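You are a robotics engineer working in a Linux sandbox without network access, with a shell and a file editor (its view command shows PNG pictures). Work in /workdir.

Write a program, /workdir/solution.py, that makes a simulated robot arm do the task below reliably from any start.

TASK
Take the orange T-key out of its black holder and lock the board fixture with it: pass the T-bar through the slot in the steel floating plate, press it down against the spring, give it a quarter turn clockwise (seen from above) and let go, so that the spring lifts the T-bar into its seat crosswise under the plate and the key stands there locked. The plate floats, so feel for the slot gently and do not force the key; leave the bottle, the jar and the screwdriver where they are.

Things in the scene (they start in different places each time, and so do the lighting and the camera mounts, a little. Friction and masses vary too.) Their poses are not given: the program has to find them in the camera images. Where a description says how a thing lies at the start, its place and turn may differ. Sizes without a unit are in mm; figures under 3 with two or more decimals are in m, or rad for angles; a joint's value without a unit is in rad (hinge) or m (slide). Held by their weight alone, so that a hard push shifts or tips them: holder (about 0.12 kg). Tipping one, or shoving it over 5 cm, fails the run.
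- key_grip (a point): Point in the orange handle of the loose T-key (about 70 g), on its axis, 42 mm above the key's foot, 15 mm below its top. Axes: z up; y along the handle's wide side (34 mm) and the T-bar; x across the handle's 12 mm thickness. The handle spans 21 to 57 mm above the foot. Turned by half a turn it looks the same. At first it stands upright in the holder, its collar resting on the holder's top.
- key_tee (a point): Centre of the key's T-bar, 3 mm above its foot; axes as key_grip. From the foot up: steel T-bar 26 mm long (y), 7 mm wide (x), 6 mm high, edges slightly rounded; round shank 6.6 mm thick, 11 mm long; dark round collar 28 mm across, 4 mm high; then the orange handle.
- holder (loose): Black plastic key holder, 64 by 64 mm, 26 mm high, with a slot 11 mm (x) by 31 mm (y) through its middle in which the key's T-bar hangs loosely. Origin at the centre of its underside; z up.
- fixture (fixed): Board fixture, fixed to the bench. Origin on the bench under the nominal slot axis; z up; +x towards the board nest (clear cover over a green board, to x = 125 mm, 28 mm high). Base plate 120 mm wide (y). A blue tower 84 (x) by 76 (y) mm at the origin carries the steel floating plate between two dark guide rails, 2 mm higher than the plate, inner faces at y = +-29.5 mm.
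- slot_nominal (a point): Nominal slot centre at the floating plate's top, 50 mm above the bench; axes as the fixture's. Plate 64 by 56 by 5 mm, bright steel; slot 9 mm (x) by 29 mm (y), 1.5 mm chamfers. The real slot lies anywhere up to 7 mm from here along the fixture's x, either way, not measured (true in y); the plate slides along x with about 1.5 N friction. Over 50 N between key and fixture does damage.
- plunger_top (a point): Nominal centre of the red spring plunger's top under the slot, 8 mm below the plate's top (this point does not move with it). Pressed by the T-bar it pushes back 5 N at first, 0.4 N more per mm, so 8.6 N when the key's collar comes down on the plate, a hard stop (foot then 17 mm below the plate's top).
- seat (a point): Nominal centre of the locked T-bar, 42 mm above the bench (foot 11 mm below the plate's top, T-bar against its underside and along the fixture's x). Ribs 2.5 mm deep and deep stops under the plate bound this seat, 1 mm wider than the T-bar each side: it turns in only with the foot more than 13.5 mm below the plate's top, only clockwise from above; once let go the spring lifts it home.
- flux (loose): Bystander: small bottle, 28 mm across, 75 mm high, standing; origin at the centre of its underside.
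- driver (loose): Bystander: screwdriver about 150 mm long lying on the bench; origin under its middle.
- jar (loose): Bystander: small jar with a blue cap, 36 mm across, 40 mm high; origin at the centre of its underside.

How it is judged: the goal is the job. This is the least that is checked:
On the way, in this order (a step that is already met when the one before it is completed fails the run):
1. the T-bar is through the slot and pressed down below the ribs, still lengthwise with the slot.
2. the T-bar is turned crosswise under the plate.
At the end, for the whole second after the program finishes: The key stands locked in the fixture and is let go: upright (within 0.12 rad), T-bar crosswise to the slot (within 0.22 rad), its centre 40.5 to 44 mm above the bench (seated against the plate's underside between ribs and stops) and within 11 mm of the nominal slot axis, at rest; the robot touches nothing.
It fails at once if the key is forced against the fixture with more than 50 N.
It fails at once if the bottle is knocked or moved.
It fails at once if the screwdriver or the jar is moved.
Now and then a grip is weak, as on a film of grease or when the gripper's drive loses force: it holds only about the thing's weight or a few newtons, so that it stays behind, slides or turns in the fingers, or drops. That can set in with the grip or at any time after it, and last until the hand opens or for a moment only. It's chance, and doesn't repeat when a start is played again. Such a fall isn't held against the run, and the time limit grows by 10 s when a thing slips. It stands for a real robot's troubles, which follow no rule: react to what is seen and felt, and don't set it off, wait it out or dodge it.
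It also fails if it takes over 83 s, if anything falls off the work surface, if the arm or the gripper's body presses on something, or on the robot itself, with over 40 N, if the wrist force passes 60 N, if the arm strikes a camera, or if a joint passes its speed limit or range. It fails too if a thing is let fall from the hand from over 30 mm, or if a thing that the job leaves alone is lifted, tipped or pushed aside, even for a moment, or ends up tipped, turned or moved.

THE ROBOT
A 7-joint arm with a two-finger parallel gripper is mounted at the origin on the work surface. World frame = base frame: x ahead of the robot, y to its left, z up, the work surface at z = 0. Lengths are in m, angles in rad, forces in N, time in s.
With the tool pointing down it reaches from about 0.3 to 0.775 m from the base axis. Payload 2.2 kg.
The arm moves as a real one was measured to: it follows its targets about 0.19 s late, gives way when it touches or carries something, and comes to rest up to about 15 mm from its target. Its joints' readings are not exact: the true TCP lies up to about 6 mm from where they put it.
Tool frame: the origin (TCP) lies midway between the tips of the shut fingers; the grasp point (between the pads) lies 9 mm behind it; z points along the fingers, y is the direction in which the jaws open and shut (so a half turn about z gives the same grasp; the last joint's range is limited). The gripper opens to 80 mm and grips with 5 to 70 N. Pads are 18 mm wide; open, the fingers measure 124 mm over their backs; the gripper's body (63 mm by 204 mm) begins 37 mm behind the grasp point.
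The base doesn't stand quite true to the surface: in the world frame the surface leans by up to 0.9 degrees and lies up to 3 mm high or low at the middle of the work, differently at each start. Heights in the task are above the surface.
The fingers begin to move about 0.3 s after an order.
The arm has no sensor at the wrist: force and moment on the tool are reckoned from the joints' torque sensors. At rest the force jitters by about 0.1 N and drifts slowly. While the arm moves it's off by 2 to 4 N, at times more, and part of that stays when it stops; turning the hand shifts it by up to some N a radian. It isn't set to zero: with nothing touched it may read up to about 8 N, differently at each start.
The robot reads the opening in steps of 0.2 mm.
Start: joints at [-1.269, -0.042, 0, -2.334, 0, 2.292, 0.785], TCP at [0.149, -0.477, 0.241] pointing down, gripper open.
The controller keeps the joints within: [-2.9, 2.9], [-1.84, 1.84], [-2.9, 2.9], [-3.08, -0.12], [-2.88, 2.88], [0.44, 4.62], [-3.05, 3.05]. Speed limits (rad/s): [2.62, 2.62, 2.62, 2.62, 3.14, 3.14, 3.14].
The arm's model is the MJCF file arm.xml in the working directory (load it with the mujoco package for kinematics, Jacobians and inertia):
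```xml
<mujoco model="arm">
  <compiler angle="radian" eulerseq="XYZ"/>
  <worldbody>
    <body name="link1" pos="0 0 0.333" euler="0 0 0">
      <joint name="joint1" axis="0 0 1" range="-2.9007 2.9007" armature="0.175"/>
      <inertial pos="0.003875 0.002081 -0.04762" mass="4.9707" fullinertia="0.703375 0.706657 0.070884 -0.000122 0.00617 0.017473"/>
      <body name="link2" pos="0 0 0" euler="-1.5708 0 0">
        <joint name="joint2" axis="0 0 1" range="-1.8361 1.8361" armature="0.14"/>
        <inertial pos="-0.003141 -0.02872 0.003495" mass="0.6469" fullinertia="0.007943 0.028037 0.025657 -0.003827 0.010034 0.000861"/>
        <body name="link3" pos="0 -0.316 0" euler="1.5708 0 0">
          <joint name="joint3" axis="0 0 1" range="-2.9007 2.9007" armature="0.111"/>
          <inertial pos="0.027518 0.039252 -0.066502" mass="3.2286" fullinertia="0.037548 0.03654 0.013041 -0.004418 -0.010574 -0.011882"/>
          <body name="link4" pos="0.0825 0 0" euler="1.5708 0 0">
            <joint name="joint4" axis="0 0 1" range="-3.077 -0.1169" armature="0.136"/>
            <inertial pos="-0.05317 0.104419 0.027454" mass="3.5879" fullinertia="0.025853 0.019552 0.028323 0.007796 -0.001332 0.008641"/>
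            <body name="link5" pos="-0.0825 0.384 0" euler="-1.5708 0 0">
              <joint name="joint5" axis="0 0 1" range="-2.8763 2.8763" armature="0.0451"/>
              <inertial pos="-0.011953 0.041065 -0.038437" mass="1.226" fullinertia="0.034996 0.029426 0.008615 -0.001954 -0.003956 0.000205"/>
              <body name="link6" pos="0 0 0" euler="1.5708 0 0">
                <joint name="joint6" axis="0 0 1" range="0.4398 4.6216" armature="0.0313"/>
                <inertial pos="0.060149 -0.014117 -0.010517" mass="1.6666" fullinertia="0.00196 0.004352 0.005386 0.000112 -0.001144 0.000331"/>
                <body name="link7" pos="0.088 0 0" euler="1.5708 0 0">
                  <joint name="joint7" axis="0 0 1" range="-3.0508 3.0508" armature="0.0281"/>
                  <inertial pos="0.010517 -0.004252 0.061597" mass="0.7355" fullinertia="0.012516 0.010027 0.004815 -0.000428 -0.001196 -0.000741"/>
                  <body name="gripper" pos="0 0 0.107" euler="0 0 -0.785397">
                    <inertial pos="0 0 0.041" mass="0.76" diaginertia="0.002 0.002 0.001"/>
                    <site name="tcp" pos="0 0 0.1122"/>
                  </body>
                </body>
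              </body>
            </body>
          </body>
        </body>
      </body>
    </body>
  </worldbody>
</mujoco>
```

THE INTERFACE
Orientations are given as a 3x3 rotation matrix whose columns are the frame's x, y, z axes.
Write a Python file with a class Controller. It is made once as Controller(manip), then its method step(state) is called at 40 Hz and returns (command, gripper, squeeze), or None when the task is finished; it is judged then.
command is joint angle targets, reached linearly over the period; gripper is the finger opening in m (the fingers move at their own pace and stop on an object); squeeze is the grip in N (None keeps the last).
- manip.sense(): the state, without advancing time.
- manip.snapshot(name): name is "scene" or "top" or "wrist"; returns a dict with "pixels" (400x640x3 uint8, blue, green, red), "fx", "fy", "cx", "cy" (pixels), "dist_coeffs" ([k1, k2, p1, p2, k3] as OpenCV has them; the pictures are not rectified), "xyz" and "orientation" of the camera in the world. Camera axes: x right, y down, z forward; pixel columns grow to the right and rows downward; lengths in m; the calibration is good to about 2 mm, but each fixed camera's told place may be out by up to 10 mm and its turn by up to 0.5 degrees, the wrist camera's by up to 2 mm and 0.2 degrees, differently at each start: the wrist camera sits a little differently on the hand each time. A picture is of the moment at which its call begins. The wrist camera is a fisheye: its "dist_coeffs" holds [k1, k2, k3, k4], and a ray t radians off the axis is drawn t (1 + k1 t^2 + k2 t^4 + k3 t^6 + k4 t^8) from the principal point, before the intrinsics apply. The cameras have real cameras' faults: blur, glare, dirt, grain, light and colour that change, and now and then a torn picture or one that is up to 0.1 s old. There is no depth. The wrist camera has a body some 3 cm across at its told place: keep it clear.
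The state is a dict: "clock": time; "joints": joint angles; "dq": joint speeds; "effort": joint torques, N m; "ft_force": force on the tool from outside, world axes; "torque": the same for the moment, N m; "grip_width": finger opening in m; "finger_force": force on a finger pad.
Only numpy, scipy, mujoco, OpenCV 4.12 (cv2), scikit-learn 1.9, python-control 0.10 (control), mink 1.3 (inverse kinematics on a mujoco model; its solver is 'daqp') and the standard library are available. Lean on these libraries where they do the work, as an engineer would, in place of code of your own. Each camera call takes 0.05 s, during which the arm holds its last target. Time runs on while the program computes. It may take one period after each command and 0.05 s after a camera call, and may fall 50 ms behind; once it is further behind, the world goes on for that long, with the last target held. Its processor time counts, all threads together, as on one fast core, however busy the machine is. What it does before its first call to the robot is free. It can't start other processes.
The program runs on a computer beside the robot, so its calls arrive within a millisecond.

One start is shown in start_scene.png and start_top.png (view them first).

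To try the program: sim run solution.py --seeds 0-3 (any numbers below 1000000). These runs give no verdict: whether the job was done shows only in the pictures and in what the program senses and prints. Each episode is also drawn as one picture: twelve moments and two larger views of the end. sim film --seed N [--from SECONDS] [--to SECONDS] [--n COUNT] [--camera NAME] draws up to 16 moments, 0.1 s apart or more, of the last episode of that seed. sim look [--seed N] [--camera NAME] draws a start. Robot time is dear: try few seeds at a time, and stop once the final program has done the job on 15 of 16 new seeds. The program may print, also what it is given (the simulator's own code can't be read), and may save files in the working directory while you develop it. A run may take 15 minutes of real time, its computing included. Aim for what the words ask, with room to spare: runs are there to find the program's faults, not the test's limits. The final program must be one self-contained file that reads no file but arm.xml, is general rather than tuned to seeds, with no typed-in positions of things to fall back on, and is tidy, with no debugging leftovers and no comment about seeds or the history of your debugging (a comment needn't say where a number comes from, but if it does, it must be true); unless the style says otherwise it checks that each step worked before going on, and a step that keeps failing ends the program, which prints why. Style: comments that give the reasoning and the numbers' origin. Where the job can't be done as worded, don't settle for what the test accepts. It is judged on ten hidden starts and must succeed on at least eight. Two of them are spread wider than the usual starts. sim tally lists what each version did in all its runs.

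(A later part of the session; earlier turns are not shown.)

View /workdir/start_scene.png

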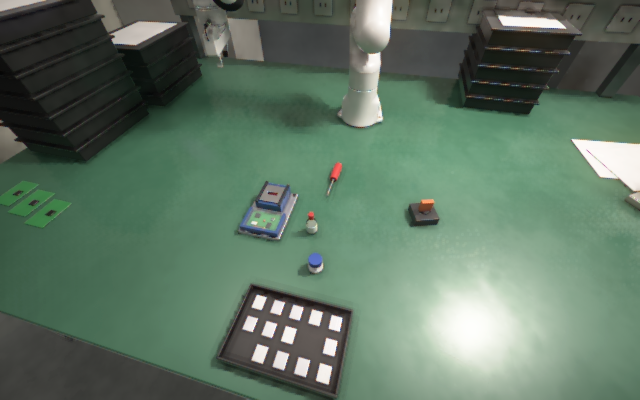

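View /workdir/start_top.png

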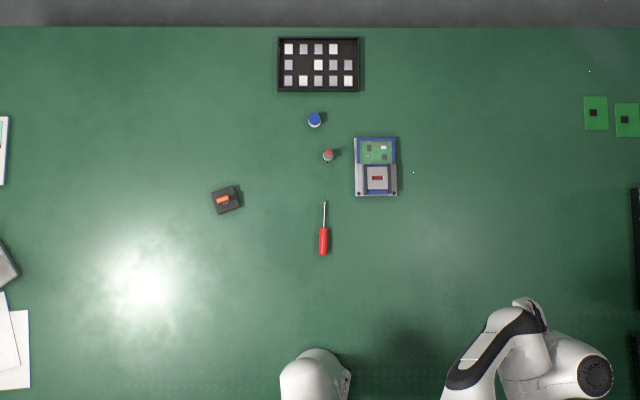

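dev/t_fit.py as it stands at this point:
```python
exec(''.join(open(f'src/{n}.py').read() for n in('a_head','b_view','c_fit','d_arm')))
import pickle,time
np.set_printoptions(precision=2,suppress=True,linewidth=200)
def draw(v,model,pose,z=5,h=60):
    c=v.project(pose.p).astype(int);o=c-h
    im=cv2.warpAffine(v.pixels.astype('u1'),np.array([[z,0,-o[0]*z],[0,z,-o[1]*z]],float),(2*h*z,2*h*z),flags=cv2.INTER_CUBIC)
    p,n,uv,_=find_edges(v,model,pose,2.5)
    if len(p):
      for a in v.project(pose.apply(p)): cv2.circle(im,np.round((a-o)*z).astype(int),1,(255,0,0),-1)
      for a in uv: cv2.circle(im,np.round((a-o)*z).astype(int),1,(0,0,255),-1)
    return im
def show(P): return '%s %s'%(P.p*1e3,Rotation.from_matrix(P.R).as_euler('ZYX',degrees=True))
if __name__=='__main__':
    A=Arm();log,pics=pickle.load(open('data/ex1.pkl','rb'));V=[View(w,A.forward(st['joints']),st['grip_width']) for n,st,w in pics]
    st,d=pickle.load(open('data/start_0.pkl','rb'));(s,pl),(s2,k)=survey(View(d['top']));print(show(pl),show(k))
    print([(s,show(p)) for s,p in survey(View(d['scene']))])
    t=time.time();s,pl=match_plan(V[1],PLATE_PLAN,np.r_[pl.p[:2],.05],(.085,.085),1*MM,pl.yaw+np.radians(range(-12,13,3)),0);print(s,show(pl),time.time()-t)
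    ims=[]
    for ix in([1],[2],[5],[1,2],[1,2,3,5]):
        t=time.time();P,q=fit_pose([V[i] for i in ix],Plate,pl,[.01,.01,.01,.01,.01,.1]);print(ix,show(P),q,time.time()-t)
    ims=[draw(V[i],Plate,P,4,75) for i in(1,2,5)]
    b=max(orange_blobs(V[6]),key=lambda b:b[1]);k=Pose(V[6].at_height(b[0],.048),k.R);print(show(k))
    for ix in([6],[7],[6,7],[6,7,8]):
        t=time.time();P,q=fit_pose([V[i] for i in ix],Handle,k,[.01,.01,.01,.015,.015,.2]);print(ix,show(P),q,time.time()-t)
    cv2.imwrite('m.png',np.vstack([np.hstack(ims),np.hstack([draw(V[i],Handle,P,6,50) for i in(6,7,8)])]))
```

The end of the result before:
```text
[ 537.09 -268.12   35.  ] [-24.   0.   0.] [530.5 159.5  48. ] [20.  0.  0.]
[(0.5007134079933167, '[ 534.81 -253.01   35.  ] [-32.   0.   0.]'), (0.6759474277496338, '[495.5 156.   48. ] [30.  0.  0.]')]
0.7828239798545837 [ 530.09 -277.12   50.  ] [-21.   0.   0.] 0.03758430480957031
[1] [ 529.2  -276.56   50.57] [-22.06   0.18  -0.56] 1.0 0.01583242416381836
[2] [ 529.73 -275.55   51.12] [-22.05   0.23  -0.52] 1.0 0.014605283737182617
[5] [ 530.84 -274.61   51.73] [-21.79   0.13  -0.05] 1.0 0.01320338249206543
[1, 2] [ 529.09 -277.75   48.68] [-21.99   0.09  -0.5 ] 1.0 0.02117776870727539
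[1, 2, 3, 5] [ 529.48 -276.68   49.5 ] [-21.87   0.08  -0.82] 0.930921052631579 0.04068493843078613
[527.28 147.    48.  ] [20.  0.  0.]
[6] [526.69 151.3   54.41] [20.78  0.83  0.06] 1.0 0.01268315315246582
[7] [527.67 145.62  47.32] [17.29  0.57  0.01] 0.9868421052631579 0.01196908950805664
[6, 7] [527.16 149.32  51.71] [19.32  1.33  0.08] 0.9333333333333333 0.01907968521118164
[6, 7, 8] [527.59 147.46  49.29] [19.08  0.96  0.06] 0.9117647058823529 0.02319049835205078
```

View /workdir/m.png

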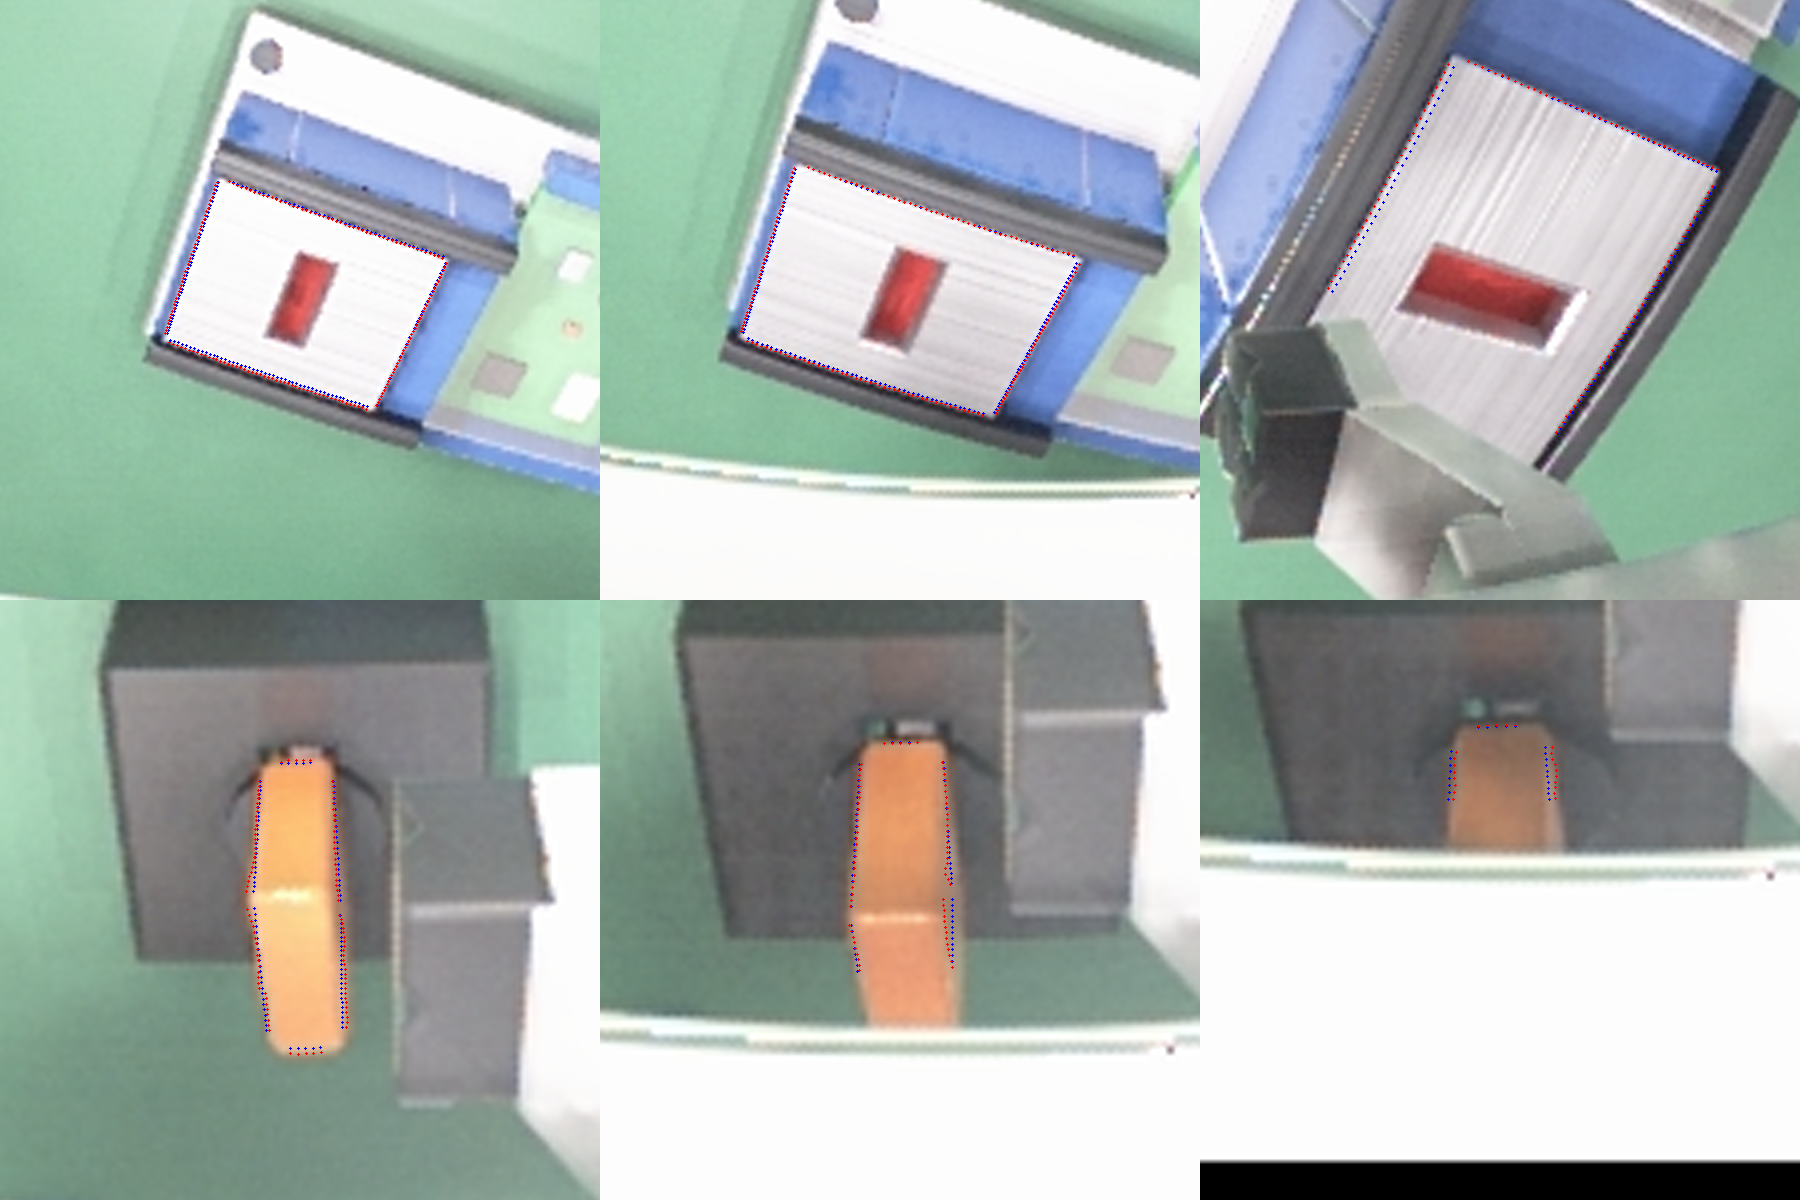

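```bash
cd /workdir; cat > src/e_ctl.py <<'E'
# ---------------------------------------------------------------- the job

GRIP_HEIGHT = 30 * MM
OPENING = 44 * MM
SQUEEZE = 45
TRAVEL_HEIGHT = 135 * MM


class Controller:
    def __init__(self, manip):
        self.manip = manip
        self.arm = Arm()
        self.opening, self.squeeze = OPENING, SQUEEZE
        self.goal = None
        self.frozen = False
        self.forces = deque(maxlen=4)
        self.script = self.run()

    def step(self, state):
        self.state = state
        self.tool = self.arm.forward(state["joints"])
        self.forces.append(np.r_[state["ft_force"], state["torque"]])
        if self.goal is None:
            self.arm.start(state["joints"])
            self.goal = self.tool
        try:
            next(self.script)
        except StopIteration:
            return None
        except Failure as why:
            print(f"Giving up: {why}")
            return None
        if not self.frozen:
            self.arm.servo(self.goal, state["joints"])
        return self.arm.command, self.opening, self.squeeze

    def note(self, *a):
        pass

    @property
    def wrench(self):
        return np.mean(self.forces, axis=0)

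    def wait(self, seconds):
        for _ in range(round(seconds / DT)):
            yield

    def move(self, goal, speed=0.3, turn_rate=1.1):
        start = self.goal
        delta = start.offset_to(goal)
        wrist = self.arm.path[-1][6] + wrap(heading(goal.p) - heading(start.p)) - delta[5]
        if abs(wrist) > 2.9 and abs(delta[5]) > 2:
            delta[3:] *= 1 - 2 * np.pi / np.linalg.norm(delta[3:])
        distance, angle = np.linalg.norm(delta[:3]), np.linalg.norm(delta[3:])
        seconds = max(distance / speed, angle / turn_rate, 0.25 + 2 * np.sqrt(distance))
        for u in np.linspace(0, 1, int(seconds / DT) + 2)[1:]:
            self.goal = start.nudged(delta * u ** 3 * (10 - 15 * u + 6 * u * u))
            yield

    def settle(self, tolerance=0.5 * MM, timeout=1.0):
        yield from self.wait(0.15)
        for _ in range(round(timeout / DT)):
            if np.linalg.norm(self.goal.p - self.tool.p) < tolerance and abs(self.state["dq"]).max() < 0.012:
                return
            yield

    def look(self):
        yield from self.settle(3 * MM, 0.5)
        self.frozen = True
        yield from self.wait(0.2)
        frames = [self.manip.snapshot("wrist") for _ in range(3)]
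        yield
        self.frozen = False
        return View(frames, self.tool, self.state["grip_width"])

    def hand_over(self, thing, height, back=0.0, side=0.0):
        azimuth = heading(thing.p)
        R = tool_down(azimuth + np.pi / 2 + wrap(thing.yaw - azimuth, np.pi))
        return Pose(np.r_[thing.p[:2], height] + R @ (-back, side, 0), R)

    def run(self):
        (s1, plate), (s2, handle) = survey(View([self.manip.snapshot("top") for _ in range(3)]))
        self.note('survey', s1, plate, s2, handle)
        yield from self.move(self.hand_over(plate, 0.14, 0.08), 0.35, 1.25)
        views = [(yield from self.look())]
        s, plate = match_plan(views[0], PLATE_PLAN, np.r_[plate.p[:2], PLATE_TOP], (0.085, 0.085), MM,
                              plate.yaw + np.radians(range(-12, 13, 3)), 0)
        plate, q = fit_pose(views, Plate, plate, [.01, .01, .01, .01, .01, .1])
        self.note('plate1', s, plate, q)
        yield from self.move(self.hand_over(plate, 0.105, 0.0, -0.018))
        views.append((yield from self.look()))
        plate, q = fit_pose(views, Plate, Pose(plate.p, turn_z(plate.yaw)), [.01, .01, .01, .01, .01, .1])
        self.note('plate2', plate, q)
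        plate_views = views

        yield from self.move(self.hand_over(handle, 0.125, 0.07, 0.04))
        views = [(yield from self.look())]
        spots = [views[0].at_height(uv, 0.048) for uv, area in orange_blobs(views[0]) if area > 200]
        handle = Pose(min(spots, key=lambda p: np.linalg.norm(p - handle.p)), handle.R)
        handle, q = fit_pose(views, Handle, handle, [.01, .01, .004, .01, .01, .2])
        self.note('handle1', handle, q)
        yield from self.move(self.hand_over(handle, 0.10))
        views.append((yield from self.look()))
        handle, q = fit_pose(views, Handle, Pose(handle.p, turn_z(handle.yaw)), [.01, .01, .01, .01, .01, .2])
        self.note('handle2', handle, q)
        yield from self.move(self.hand_over(handle, handle.p[2] - HANDLE_MID + GRIP_HEIGHT), 0.08)
        yield from self.settle()
        self.opening = 0.0
        yield from self.wait(0.9)
        held = self.tool.inverse() @ handle
        self.note('held0', held, self.state['grip_width'], self.state['finger_force'])
        held = Pose(held.p * (1, 0, 1), tool_down(0).T @ turn_z(np.pi / 2))
        view = yield from self.look()
        yield from self.move(self.goal.shifted(0.03 * UP), 0.06)
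        yield from self.move(Pose(np.r_[self.goal.p[:2], TRAVEL_HEIGHT], self.goal.R))
        yield from self.move(self.hand_over(plate, TRAVEL_HEIGHT))
        yield from self.move(self.hand_over(plate, plate.p[2] + GRIP_HEIGHT + 0.012))
        view = yield from self.look()
        handle, q = fit_pose([view], Handle, view.tool @ held, [.002, .002, .001, .01, .01, .005])
        held = view.tool.inverse() @ handle
        self.note('held1', held, q)
        p2, q = fit_pose([view], Plate, plate, [.002, .002, .001, .005, .005, .02])
        self.note('plate hover', p2, q)
        plate, q = fit_pose(plate_views + [view], Plate, Pose(plate.p, turn_z(plate.yaw)), [.01, .01, .01, .01, .01, .1])
        self.note('plate all', plate, q)
        foot = held.p + (0, 0, HANDLE_MID)
        R = self.hand_over(plate, 0).R
        yield from self.move(Pose(p2.p + 0.008 * UP - R @ foot, R))
        yield from self.settle()
        base = self.wrench
        for i in range(160):
            self.goal = self.goal.shifted(-0.012 * DT * UP)
            yield
            if self.wrench[2] - base[2] > 15: break
        self.note('stop', (self.tool.apply(foot) - p2.p) * 1e3, self.wrench - base)
        stop = self.tool
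        self.goal = Pose(stop.p + 0.7 * MM * UP, R)
        yield from self.wait(0.5)
        if stop.apply(foot)[2] - p2.p[2] > -0.012: raise Failure('miss')
        view = yield from self.look()
        self.note('pressed', view.tool.inverse() @ fit_pose([view], Handle, view.tool @ held, [.002, .002, .001, .01, .01, .005])[0], *fit_pose([view], Plate, plate, [.002, .002, .001, .005, .005, .02]))
        pivot = self.goal.apply(foot)
        for u in np.linspace(0, 1, 60):
            Rn = turn_z(-np.radians(72) * u ** 3 * (10 - 15 * u + 6 * u * u)) @ R
            self.goal = Pose(pivot - Rn @ foot, Rn)
            yield
        view = yield from self.look()
        handle, q = fit_pose([view], Handle, view.tool @ held, [.002, .002, .001, .01, .01, .005])
        p3, q3 = fit_pose([view], Plate, plate, [.002, .002, .001, .005, .005, .02])
        self.note('turned', view.tool.inverse() @ handle, q, p3, q3, p3.inverse() @ handle)
        pivot = pivot + p3.R[:, 1] * np.dot(p3.R[:, 1], p3.p - self.goal.apply(foot))
        start = self.goal
        for u in np.linspace(0, 1, 40):
            Rn = turn_z(-np.radians(72 + 18 * u)) @ R
            self.goal = Pose(pivot - Rn @ foot, Rn)
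            yield
        yield from self.wait(0.4)
        for i in range(80):
            self.goal = self.goal.shifted(0.008 * DT * UP)
            yield
            if self.wrench[2] - base[2] < -3: break
        self.note('raised', (self.tool.p - stop.p) * 1e3, self.wrench - base)
        self.goal = Pose(self.tool.p - 0.5 * MM * UP, self.goal.R)
        yield from self.wait(0.3)
        self.opening = OPENING
        yield from self.wait(0.7)
        yield from self.move(self.goal.shifted(0.055 * UP))
        views = [(yield from self.look())]
        yield from self.move(self.goal.shifted(self.goal.R @ (-0.07, -0.035, 0)))
        views.append((yield from self.look()))
        handle, q = fit_pose(views, Handle, handle.shifted(0.005 * UP), [.005, .005, .005, .05, .05, .2], start=Pose(handle.p + 0.005 * UP, turn_z(-0.31) @ handle.R))
        p3, q3 = fit_pose(views, Plate, plate, [.005, .005, .005, .01, .01, .02])
        self.note('final', q, p3, q3, p3.inverse() @ handle)
E
cat > dev/hook.py <<'E'


import pickle, os, time
np.set_printoptions(precision=2,suppress=True,linewidth=200)
_C=Controller
def _show(P):
    if isinstance(P,Pose): return '<%s %s>'%(P.p*1e3,Rotation.from_matrix(P.R).as_euler('ZYX',degrees=True))
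    if isinstance(P,float): return '%.4g'%P
    return str(P)
class _M:
    def __init__(s,m,c): s.m=m;s.c=c;s.fr=[]
    def snapshot(s,n):
        f=s.m.snapshot(n); s.fr.append((n,s.c.state,f)); return f
    def sense(s): return s.m.sense()
class Controller(_C):
    def __init__(s,m):
        s._m=_M(m,s); super().__init__(s._m); s._log=[]; s._notes=[]
        k=0
        while True:
            s._f=f'data/{TAG}_{k}.pkl'
            try: os.close(os.open(s._f,os.O_CREAT|os.O_EXCL)); break
            except FileExistsError: k+=1
        print(s._f)
    def note(s,*a):
        t=' '.join(map(_show,a)); s._notes.append((s.state['clock'],t)); print('%.1f'%s.state['clock'],t)
    def _save(s): pickle.dump((s._log,s._m.fr,s._notes),open(s._f,'wb'))
    def step(s,st):
        try: r=super().step(st)
        except Exception: s._save(); raise
        s._log.append(dict(st,goal=s.goal.p,goalR=s.goal.R,p=s.tool.p,R=s.tool.R,cmd=s.arm.command,op=s.opening))
        if r is None or st['clock']>82 and len(s._log)%80==0: s._save()
        return r
E
cat > dev/go.sh <<'E'
#!/bin/bash
cd /workdir; (cat src/[a-z]_*.py; echo "TAG='$1'"; cat dev/hook.py $3) > dev/run.py; sim run dev/run.py --seeds $2
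E
chmod +x dev/go.sh; dev/go.sh a 0-1
```

```text
seed 0: ran (30.57 s, 0.45 s of it while the program computed)
  peaks (forces smoothed over 0.04 s; joint_speed as a share of its limit): {'wrist_N': 21.43, 'joint_speed': 0.53}
  printed:
    data/a_1.pkl
    0.0 survey 0.7193 <[ 537.09 -268.12   35.  ] [-24.   0.   0.]> 0.9059 <[530.5 159.5  48. ] [20.  0.  0.]>
    2.9 plate1 0.7166 <[ 528.49 -274.65   50.73] [-22.14  -0.15   0.13]> 1
    4.4 plate2 <[ 529.3  -274.84   48.67] [-22.12   0.23  -0.79]> 0.7637
    6.5 handle1 <[526.06 150.6   53.66] [21.4   0.1  -0.33]> 1
    7.8 handle2 <[526.19 150.69  53.84] [21.05  0.65 -0.31]> 0.8585
    9.9 held0 <[ 0.14 -0.11 -8.64] [ 90.02  -0.65 179.69]> 0.01172 44.99
    14.5 held1 <[ 1.9   0.54 -7.58] [ -90.14    0.15 -179.84]> 0.6949
    14.5 plate hover <[ 529.59 -274.48   49.71] [-21.95   0.27  -0.8 ]> 0.9128
    14.5 plate all <[ 529.31 -274.85   48.75] [-22.07   0.34  -0.64]> 0.809
    18.7 stop [  4.18  -1.69 -15.45] [-3.3   3.12 15.13  0.73  0.86 -0.03]
    20.3 pressed <[ 1.87  1.26 -7.93] [-90.09  -0.39 179.98]> <[ 529.53 -274.31   48.7 ] [-21.78   0.34  -0.64]> 0.3333
    22.3 turned <[ 1.58  0.86 -6.95] [ -90.2     0.43 -179.59]> 0.8814 <[ 529.59 -274.26   50.2 ] [-22.38   0.34  -0.64]> 0.5424 <[ 4.25 -1.39 23.09] [108.57  -0.9   -0.12]>
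    25.6 raised [-2.41  4.07  6.76] [ 2.24  4.31 -3.12  0.41 -0.23 -0.08]
    29.2 final 0.283 <[ 528.71 -274.29   51.19] [-22.08   0.03  -0.5 ]> 0.8281 <[ 5.88 -1.07 26.26] [82.31  0.03  0.51]>
seed 1: ran (30.54 s, 0.47 s of it while the program computed)
  peaks (forces smoothed over 0.04 s; joint_speed as a share of its limit): {'wrist_N': 17.75, 'joint_speed': 0.55}
  printed:
    data/a_0.pkl
    0.0 survey 0.6638 <[555.11 243.56  35.  ] [16.  0.  0.]> 0.9466 <[ 513.  -239.5   48. ] [170.   0.   0.]>
    3.5 plate1 0.7464 <[566.28 221.69  48.26] [20.68 -0.08 -0.21]> 1
    4.8 plate2 <[566.69 221.94  48.16] [20.79  0.38 -0.9 ]> 0.9896
    7.1 handle1 <[ 516.43 -260.99   46.48] [170.35   0.08   0.45]> 1
    8.4 handle2 <[ 517.06 -260.92   47.48] [168.67  -0.59   0.27]> 0.7406
    10.4 held0 <[-0.01  0.05 -8.82] [ -89.99    0.59 -179.7 ]> 0.01172 44.97
    15.2 held1 <[ 1.3  -1.5  -9.05] [ -90.02   -0.4  -179.87]> 0.8
    15.2 plate hover <[566.74 222.26  48.61] [20.8   0.35 -0.91]> 0.9079
    15.2 plate all <[566.76 221.96  48.08] [20.78  0.42 -0.91]> 0.9366
    19.2 stop [  3.     1.14 -17.14] [-1.32 -1.99 15.09 -0.23  0.74 -0.1 ]
    20.3 pressed <[ 1.62 -1.35 -9.18] [-90.03  -0.25 179.99]> <[570.25 224.04  48.73] [20.93  0.49 -0.86]> 0.9365
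    22.3 turned <[ 1.45 -1.42 -8.94] [ -90.03   -0.37 -179.8 ]> 0.7778 <[566.05 223.9   48.75] [20.55  0.42 -0.9 ]> 0.5424 <[ 3.72 -2.95 22.68] [108.24  -0.35  -0.52]>
    25.5 raised [-4.86  0.22  6.48] [ 9.47  1.86 -3.07  0.32 -0.67 -0.25]
    29.2 final 0.7972 <[565.86 223.64  49.95] [20.92  0.21 -1.01]> 0.776 <[-0.11 -0.27 26.84] [89.61  1.81  0.65]>
seed 0 drawn, picture: /workdir/pics/film_4_0.png
seed 1 drawn, picture: /workdir/pics/film_4_1.png
2 run
```

```bash
cd /workdir; cat > dev/pl.py <<'E'
import pickle,sys,numpy as np,cv2
from scipy.spatial.transform import Rotation
import matplotlib; matplotlib.use('Agg'); import matplotlib.pyplot as plt
fs=sys.argv[3:];t0,t1=map(float,sys.argv[1:3])
fig,ax=plt.subplots(6,len(fs),figsize=(19,13),squeeze=False)
for k,f in enumerate(fs):
    log,fr,notes=pickle.load(open(f'data/{f}.pkl','rb'));log=[l for l in log if t0<l['clock']<t1]
    g=lambda n:np.array([l[n] for l in log]);t=g('clock');a=ax[:,k]
    a[0].plot(t,g('p')[:,2]*1e3,t,g('goal')[:,2]*1e3);a[0].set_ylim(None,min(140,g('p')[:,2].max()*1e3+2))
    a[1].plot(t[4:],(g('p')[4:]-g('goal')[:-4])*1e3);a[1].set_ylim(-4,4);a[1].set_ylabel('err')
    a[2].plot(t[4:],Rotation.from_matrix(g('R')[4:]@g('goalR')[:-4].transpose(0,2,1)).as_rotvec(degrees=True));a[2].set_ylim(-2,2)
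    a[3].plot(t,g('ft_force'));a[4].plot(t,g('torque'));a[5].plot(t,g('grip_width')*1e3,t,g('finger_force'))
    for x in a:x.grid()
plt.tight_layout();plt.savefig('m.png',dpi=95)
E
cat > dev/vw.py <<'E'
import pickle,sys,numpy as np,cv2
rows=[]
for f in sys.argv[1:]:
    log,fr,notes=pickle.load(open(f'data/{f}.pkl','rb'));w=[x for x in fr if x[0]=='wrist'][2::3]
    for n,st,p in w:
        im=cv2.resize(p['pixels'][130:370,170:430],None,fx=1.5,fy=1.5);cv2.putText(im,'%s %.1f'%(f,st['clock']),(5,20),0,.6,(255,0,255),2);rows.append(im)
while len(rows)%5:rows.append(rows[0]*0)
cv2.imwrite('v.png',np.vstack([np.hstack(rows[i:i+5]) for i in range(0,len(rows),5)]))
E
python dev/pl.py 0 30 a_1 a_0; python dev/vw.py a_1 a_0
```

View /workdir/m.png

View /workdir/v.png

View /workdir/pics/film_4_0.png

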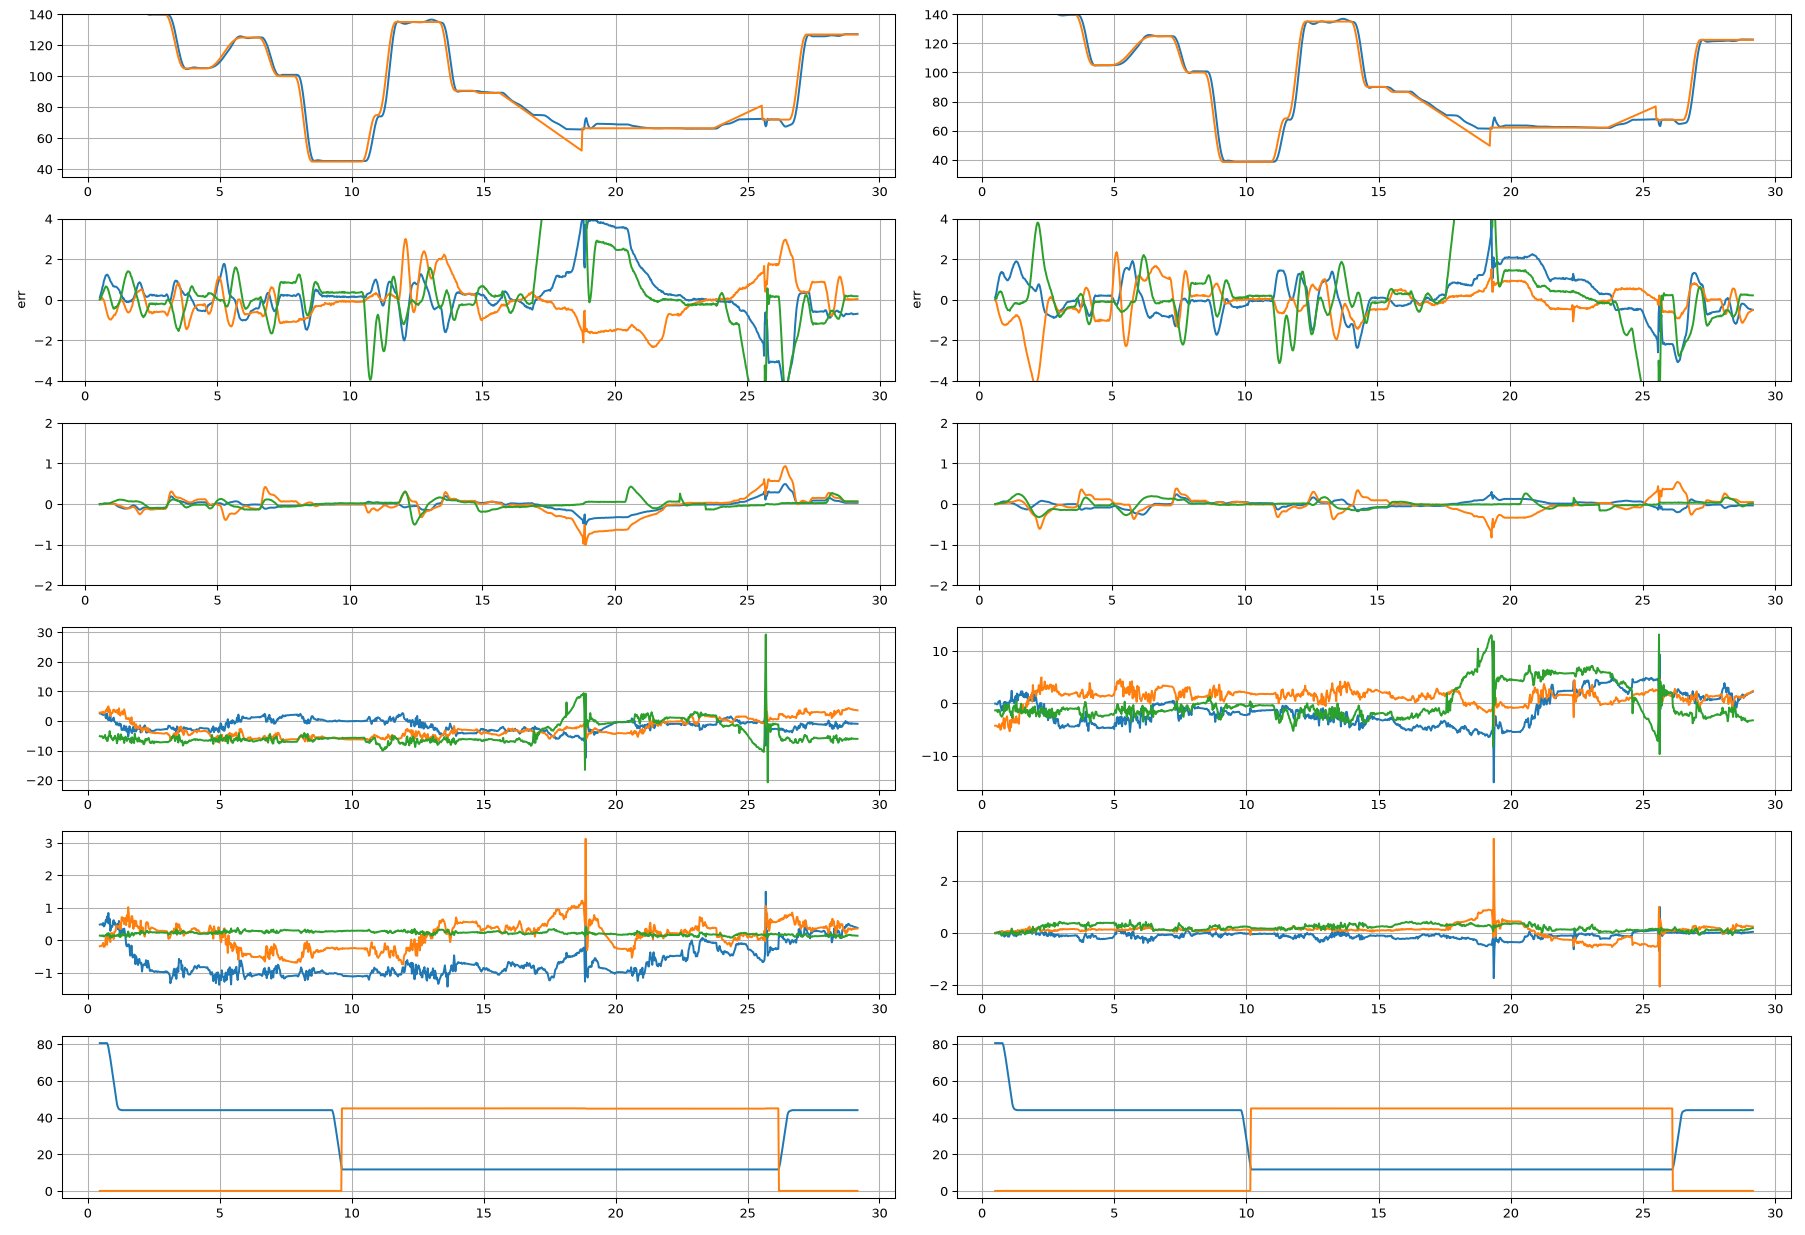

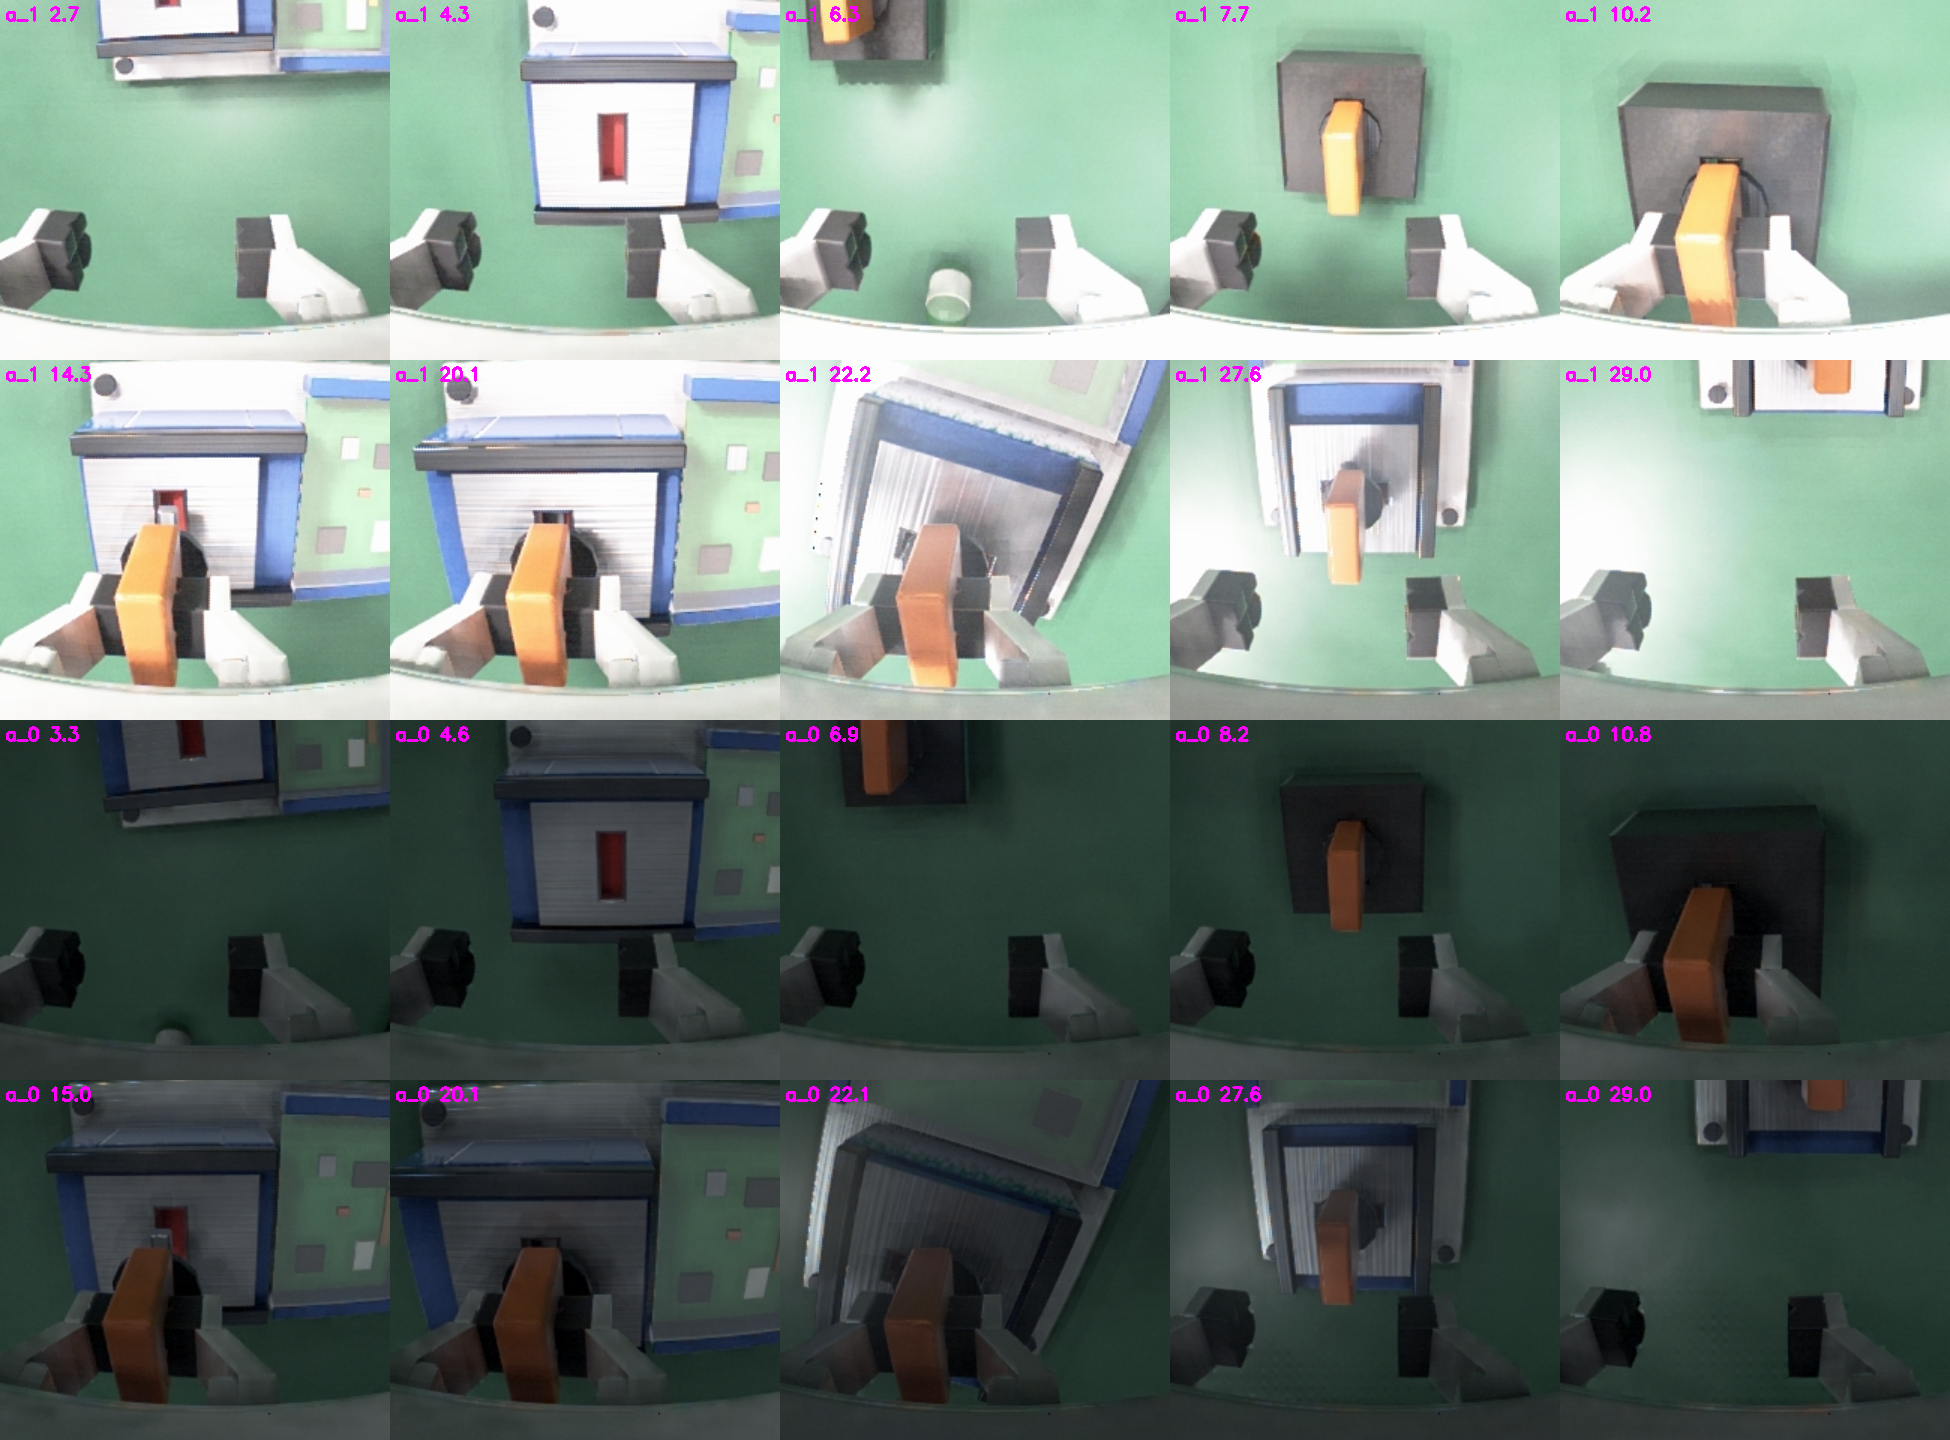

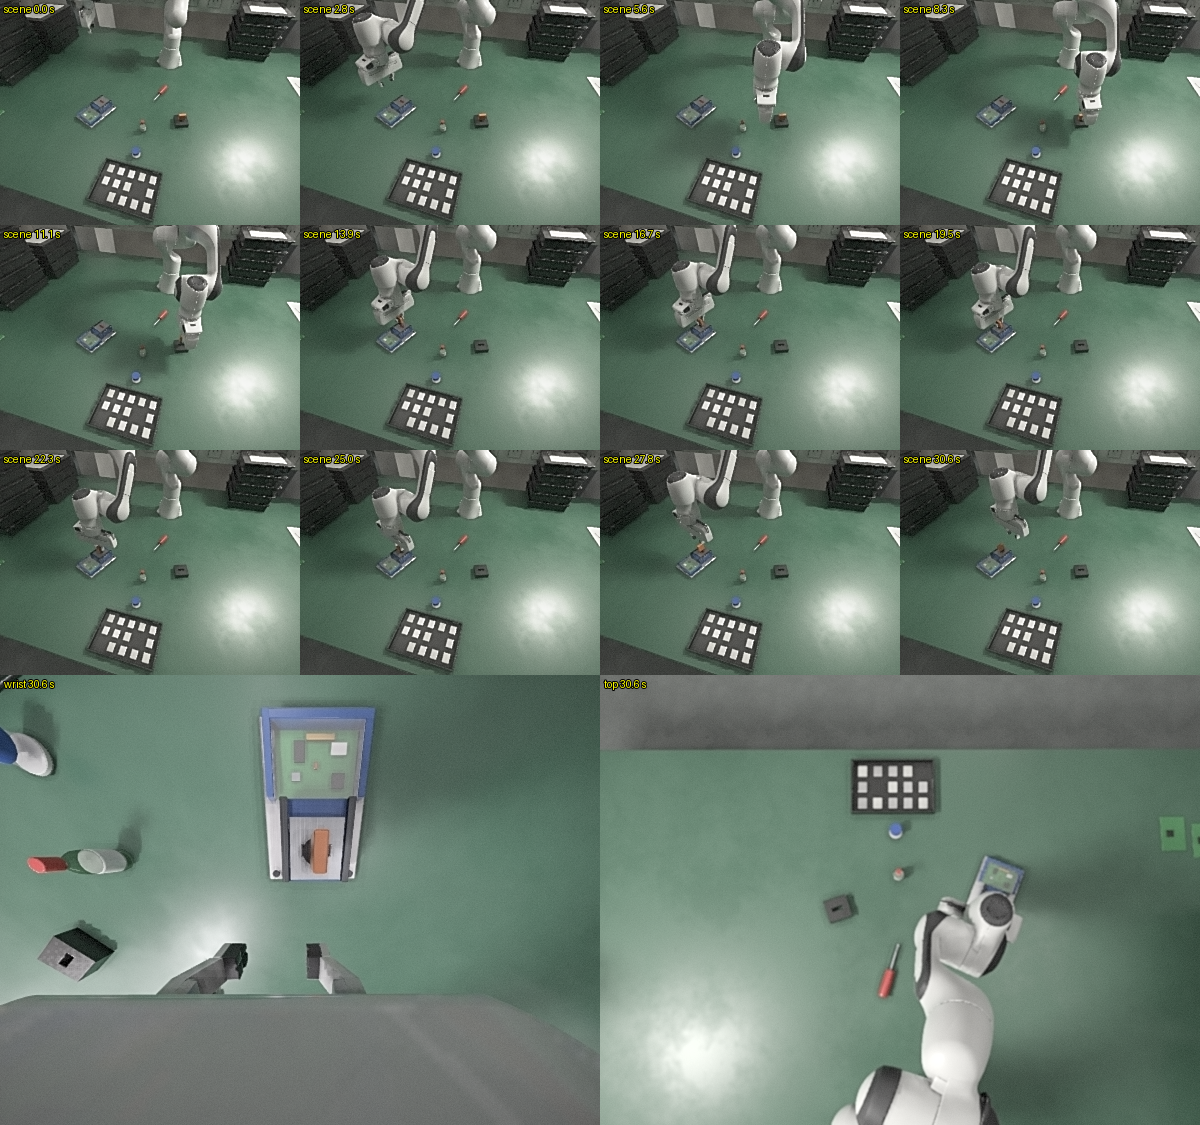

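```bash
cd /workdir; cat > dev/t2.py <<'E'
exec(open('dev/t_fit.py').read().split("if __name__")[0])
A=Arm()
def views(f):
    log,fr,notes=pickle.load(open(f'data/{f}.pkl','rb'));w=[x for x in fr if x[0]=='wrist']
    return [View([x[2] for x in w[i:i+3]],A.forward(w[i][1]['joints']),w[i][1]['grip_width']) for i in range(0,len(w),3)]
if __name__=='__main__':
  ims=[]
  for f,k in(('a_1',Pose([.5262,.1507,.0538],turn_z(.37))),('a_0',Pose([.517,-.261,.0475],turn_z(2.95)))):
    V=views(f)
    for r in(2,1.2,.5):
      for con in ([-1,0,1.],[0,-1,1.]):
        H=Handle;H.contrast=np.array([con]);H.vertices=(box_corners([-1]*3,[1]*3)[:,None]*(HANDLE_HALF-r*MM+r*MM*H.directions/np.linalg.norm(H.directions,axis=1)[:,None])).reshape(-1,3)
        P,q=fit_pose(V[2:4],H,k,[.01,.01,.01,.01,.01,.2]);h=V[4].tool.inverse()@P
        h0=Pose(h.p,tool_down(0).T@turn_z(np.pi/2));o=[]
        for v in V[4:8]:
            P2,q2=fit_pose([v],H,v.tool@h0,[.002,.002,.0003,.01,.01,.005]);o.append('%s %.2f'%((v.tool.inverse()@P2).p*1e3,q2))
        print(r,con,show(P),'%.2f'%q,h.p*1e3,*o)
        if r==1.2 and con[0]: ims.append(np.hstack([draw(V[2],H,P,4,56),draw(V[3],H,P,4,56)]+[draw(v,H,fit_pose([v],H,v.tool@h0,[.002,.002,.0003,.01,.01,.005])[0],4,56) for v in (V[5],V[7])]))
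  cv2.imwrite('m.png',np.vstack(ims))
E
OMP_NUM_THREADS=1 python dev/t2.py
```

View /workdir/m.png

```text
2 [-1, 0, 1.0] [526.19 150.69  53.85] [21.05  0.65 -0.31] 0.86 [ 0.14 -0.09 -8.66] [ 2.68  0.93 -8.56] 0.90 [ 2.49  0.96 -8.56] 0.64 [ 2.25  1.48 -8.63] 0.76 [ 2.52  1.26 -8.51] 0.88
2 [0, -1, 1.0] [526.03 150.7   54.03] [21.66  0.6  -0.4 ] 0.85 [ 0.2  -0.24 -8.84] [ 2.91  0.73 -8.75] 0.88 [ 2.8   0.51 -8.71] 0.76 [ 0.74  1.19 -8.82] 0.62 [ 2.56  1.4  -8.71] 0.86
1.2 [-1, 0, 1.0] [526.28 150.79  54.12] [20.93  0.74 -0.27] 0.86 [ 0.2   0.02 -8.93] [ 2.54  1.14 -8.79] 0.89 [ 2.27  1.34 -8.83] 0.60 [ 2.14  1.8  -8.89] 0.72 [ 2.35  1.52 -8.76] 0.87
1.2 [0, -1, 1.0] [526.12 150.79  54.3 ] [21.51  0.63 -0.4 ] 0.86 [ 0.26 -0.13 -9.12] [ 2.77  0.96 -8.98] 0.87 [ 2.65  0.79 -8.96] 0.68 [ 0.83  1.46 -9.06] 0.55 [ 2.39  1.62 -8.95] 0.85
0.5 [-1, 0, 1.0] [526.34 150.87  54.18] [20.87  0.73 -0.2 ] 0.85 [ 0.25  0.1  -9.  ] [ 2.32  1.3  -8.83] 0.88 [ 1.88  1.77 -8.94] 0.60 [ 1.88  2.06 -8.96] 0.73 [ 2.1   1.71 -8.81] 0.86
0.5 [0, -1, 1.0] [526.18 150.88  54.42] [21.35  0.65 -0.26] 0.85 [ 0.32 -0.04 -9.23] [ 2.58  1.14 -9.07] 0.86 [ 2.42  1.31 -9.11] 0.59 [ 1.91  2.15 -9.25] 0.71 [ 2.17  1.82 -9.05] 0.78
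2 [-1, 0, 1.0] [ 517.06 -260.92   47.48] [168.66  -0.6    0.27] 0.74 [-0.06  0.03 -8.81] [ 1.29 -1.73 -8.81] 0.91 [ 1.13 -1.55 -8.83] 0.80 [ 1.37 -1.44 -8.84] 0.80 [ 1.29 -1.49 -8.79] 0.76
2 [0, -1, 1.0] [ 516.82 -261.02   46.87] [167.87  -0.52   0.28] 0.75 [-0.2  -0.18 -8.19] [ 1.05 -1.8  -8.24] 0.89 [ 0.86 -1.67 -8.23] 0.76 [ 1.14 -1.59 -8.23] 0.78 [ 0.93 -1.71 -8.18] 0.72
1.2 [-1, 0, 1.0] [ 517.17 -260.79   47.44] [168.33  -0.68   0.25] 0.75 [ 0.1   0.12 -8.77] [ 0.98 -1.61 -8.75] 0.90 [ 0.79 -1.39 -8.78] 0.83 [ 1.02 -1.3  -8.78] 0.81 [ 0.93 -1.33 -8.75] 0.79
1.2 [0, -1, 1.0] [ 516.96 -260.89   46.85] [167.72  -0.64   0.24] 0.76 [-0.05 -0.07 -8.18] [ 0.72 -1.71 -8.19] 0.92 [ 0.53 -1.48 -8.21] 0.83 [ 0.78 -1.5  -8.19] 0.79 [ 0.63 -1.48 -8.16] 0.70
0.5 [-1, 0, 1.0] [ 517.3  -260.67   47.56] [168.25  -0.64   0.15] 0.75 [ 0.23  0.22 -8.89] [ 0.8  -1.47 -8.82] 0.92 [ 0.6  -1.25 -8.86] 0.82 [ 0.82 -1.15 -8.86] 0.82 [ 0.69 -1.16 -8.85] 0.78
0.5 [0, -1, 1.0] [ 517.06 -260.83   46.78] [167.61  -0.72   0.15] 0.75 [ 0.03  0.02 -8.11] [ 0.43 -1.6  -8.09] 0.90 [ 0.22 -1.4  -8.11] 0.84 [ 0.43 -1.39 -8.1 ] 0.76 [ 0.29 -1.34 -8.08] 0.72
```

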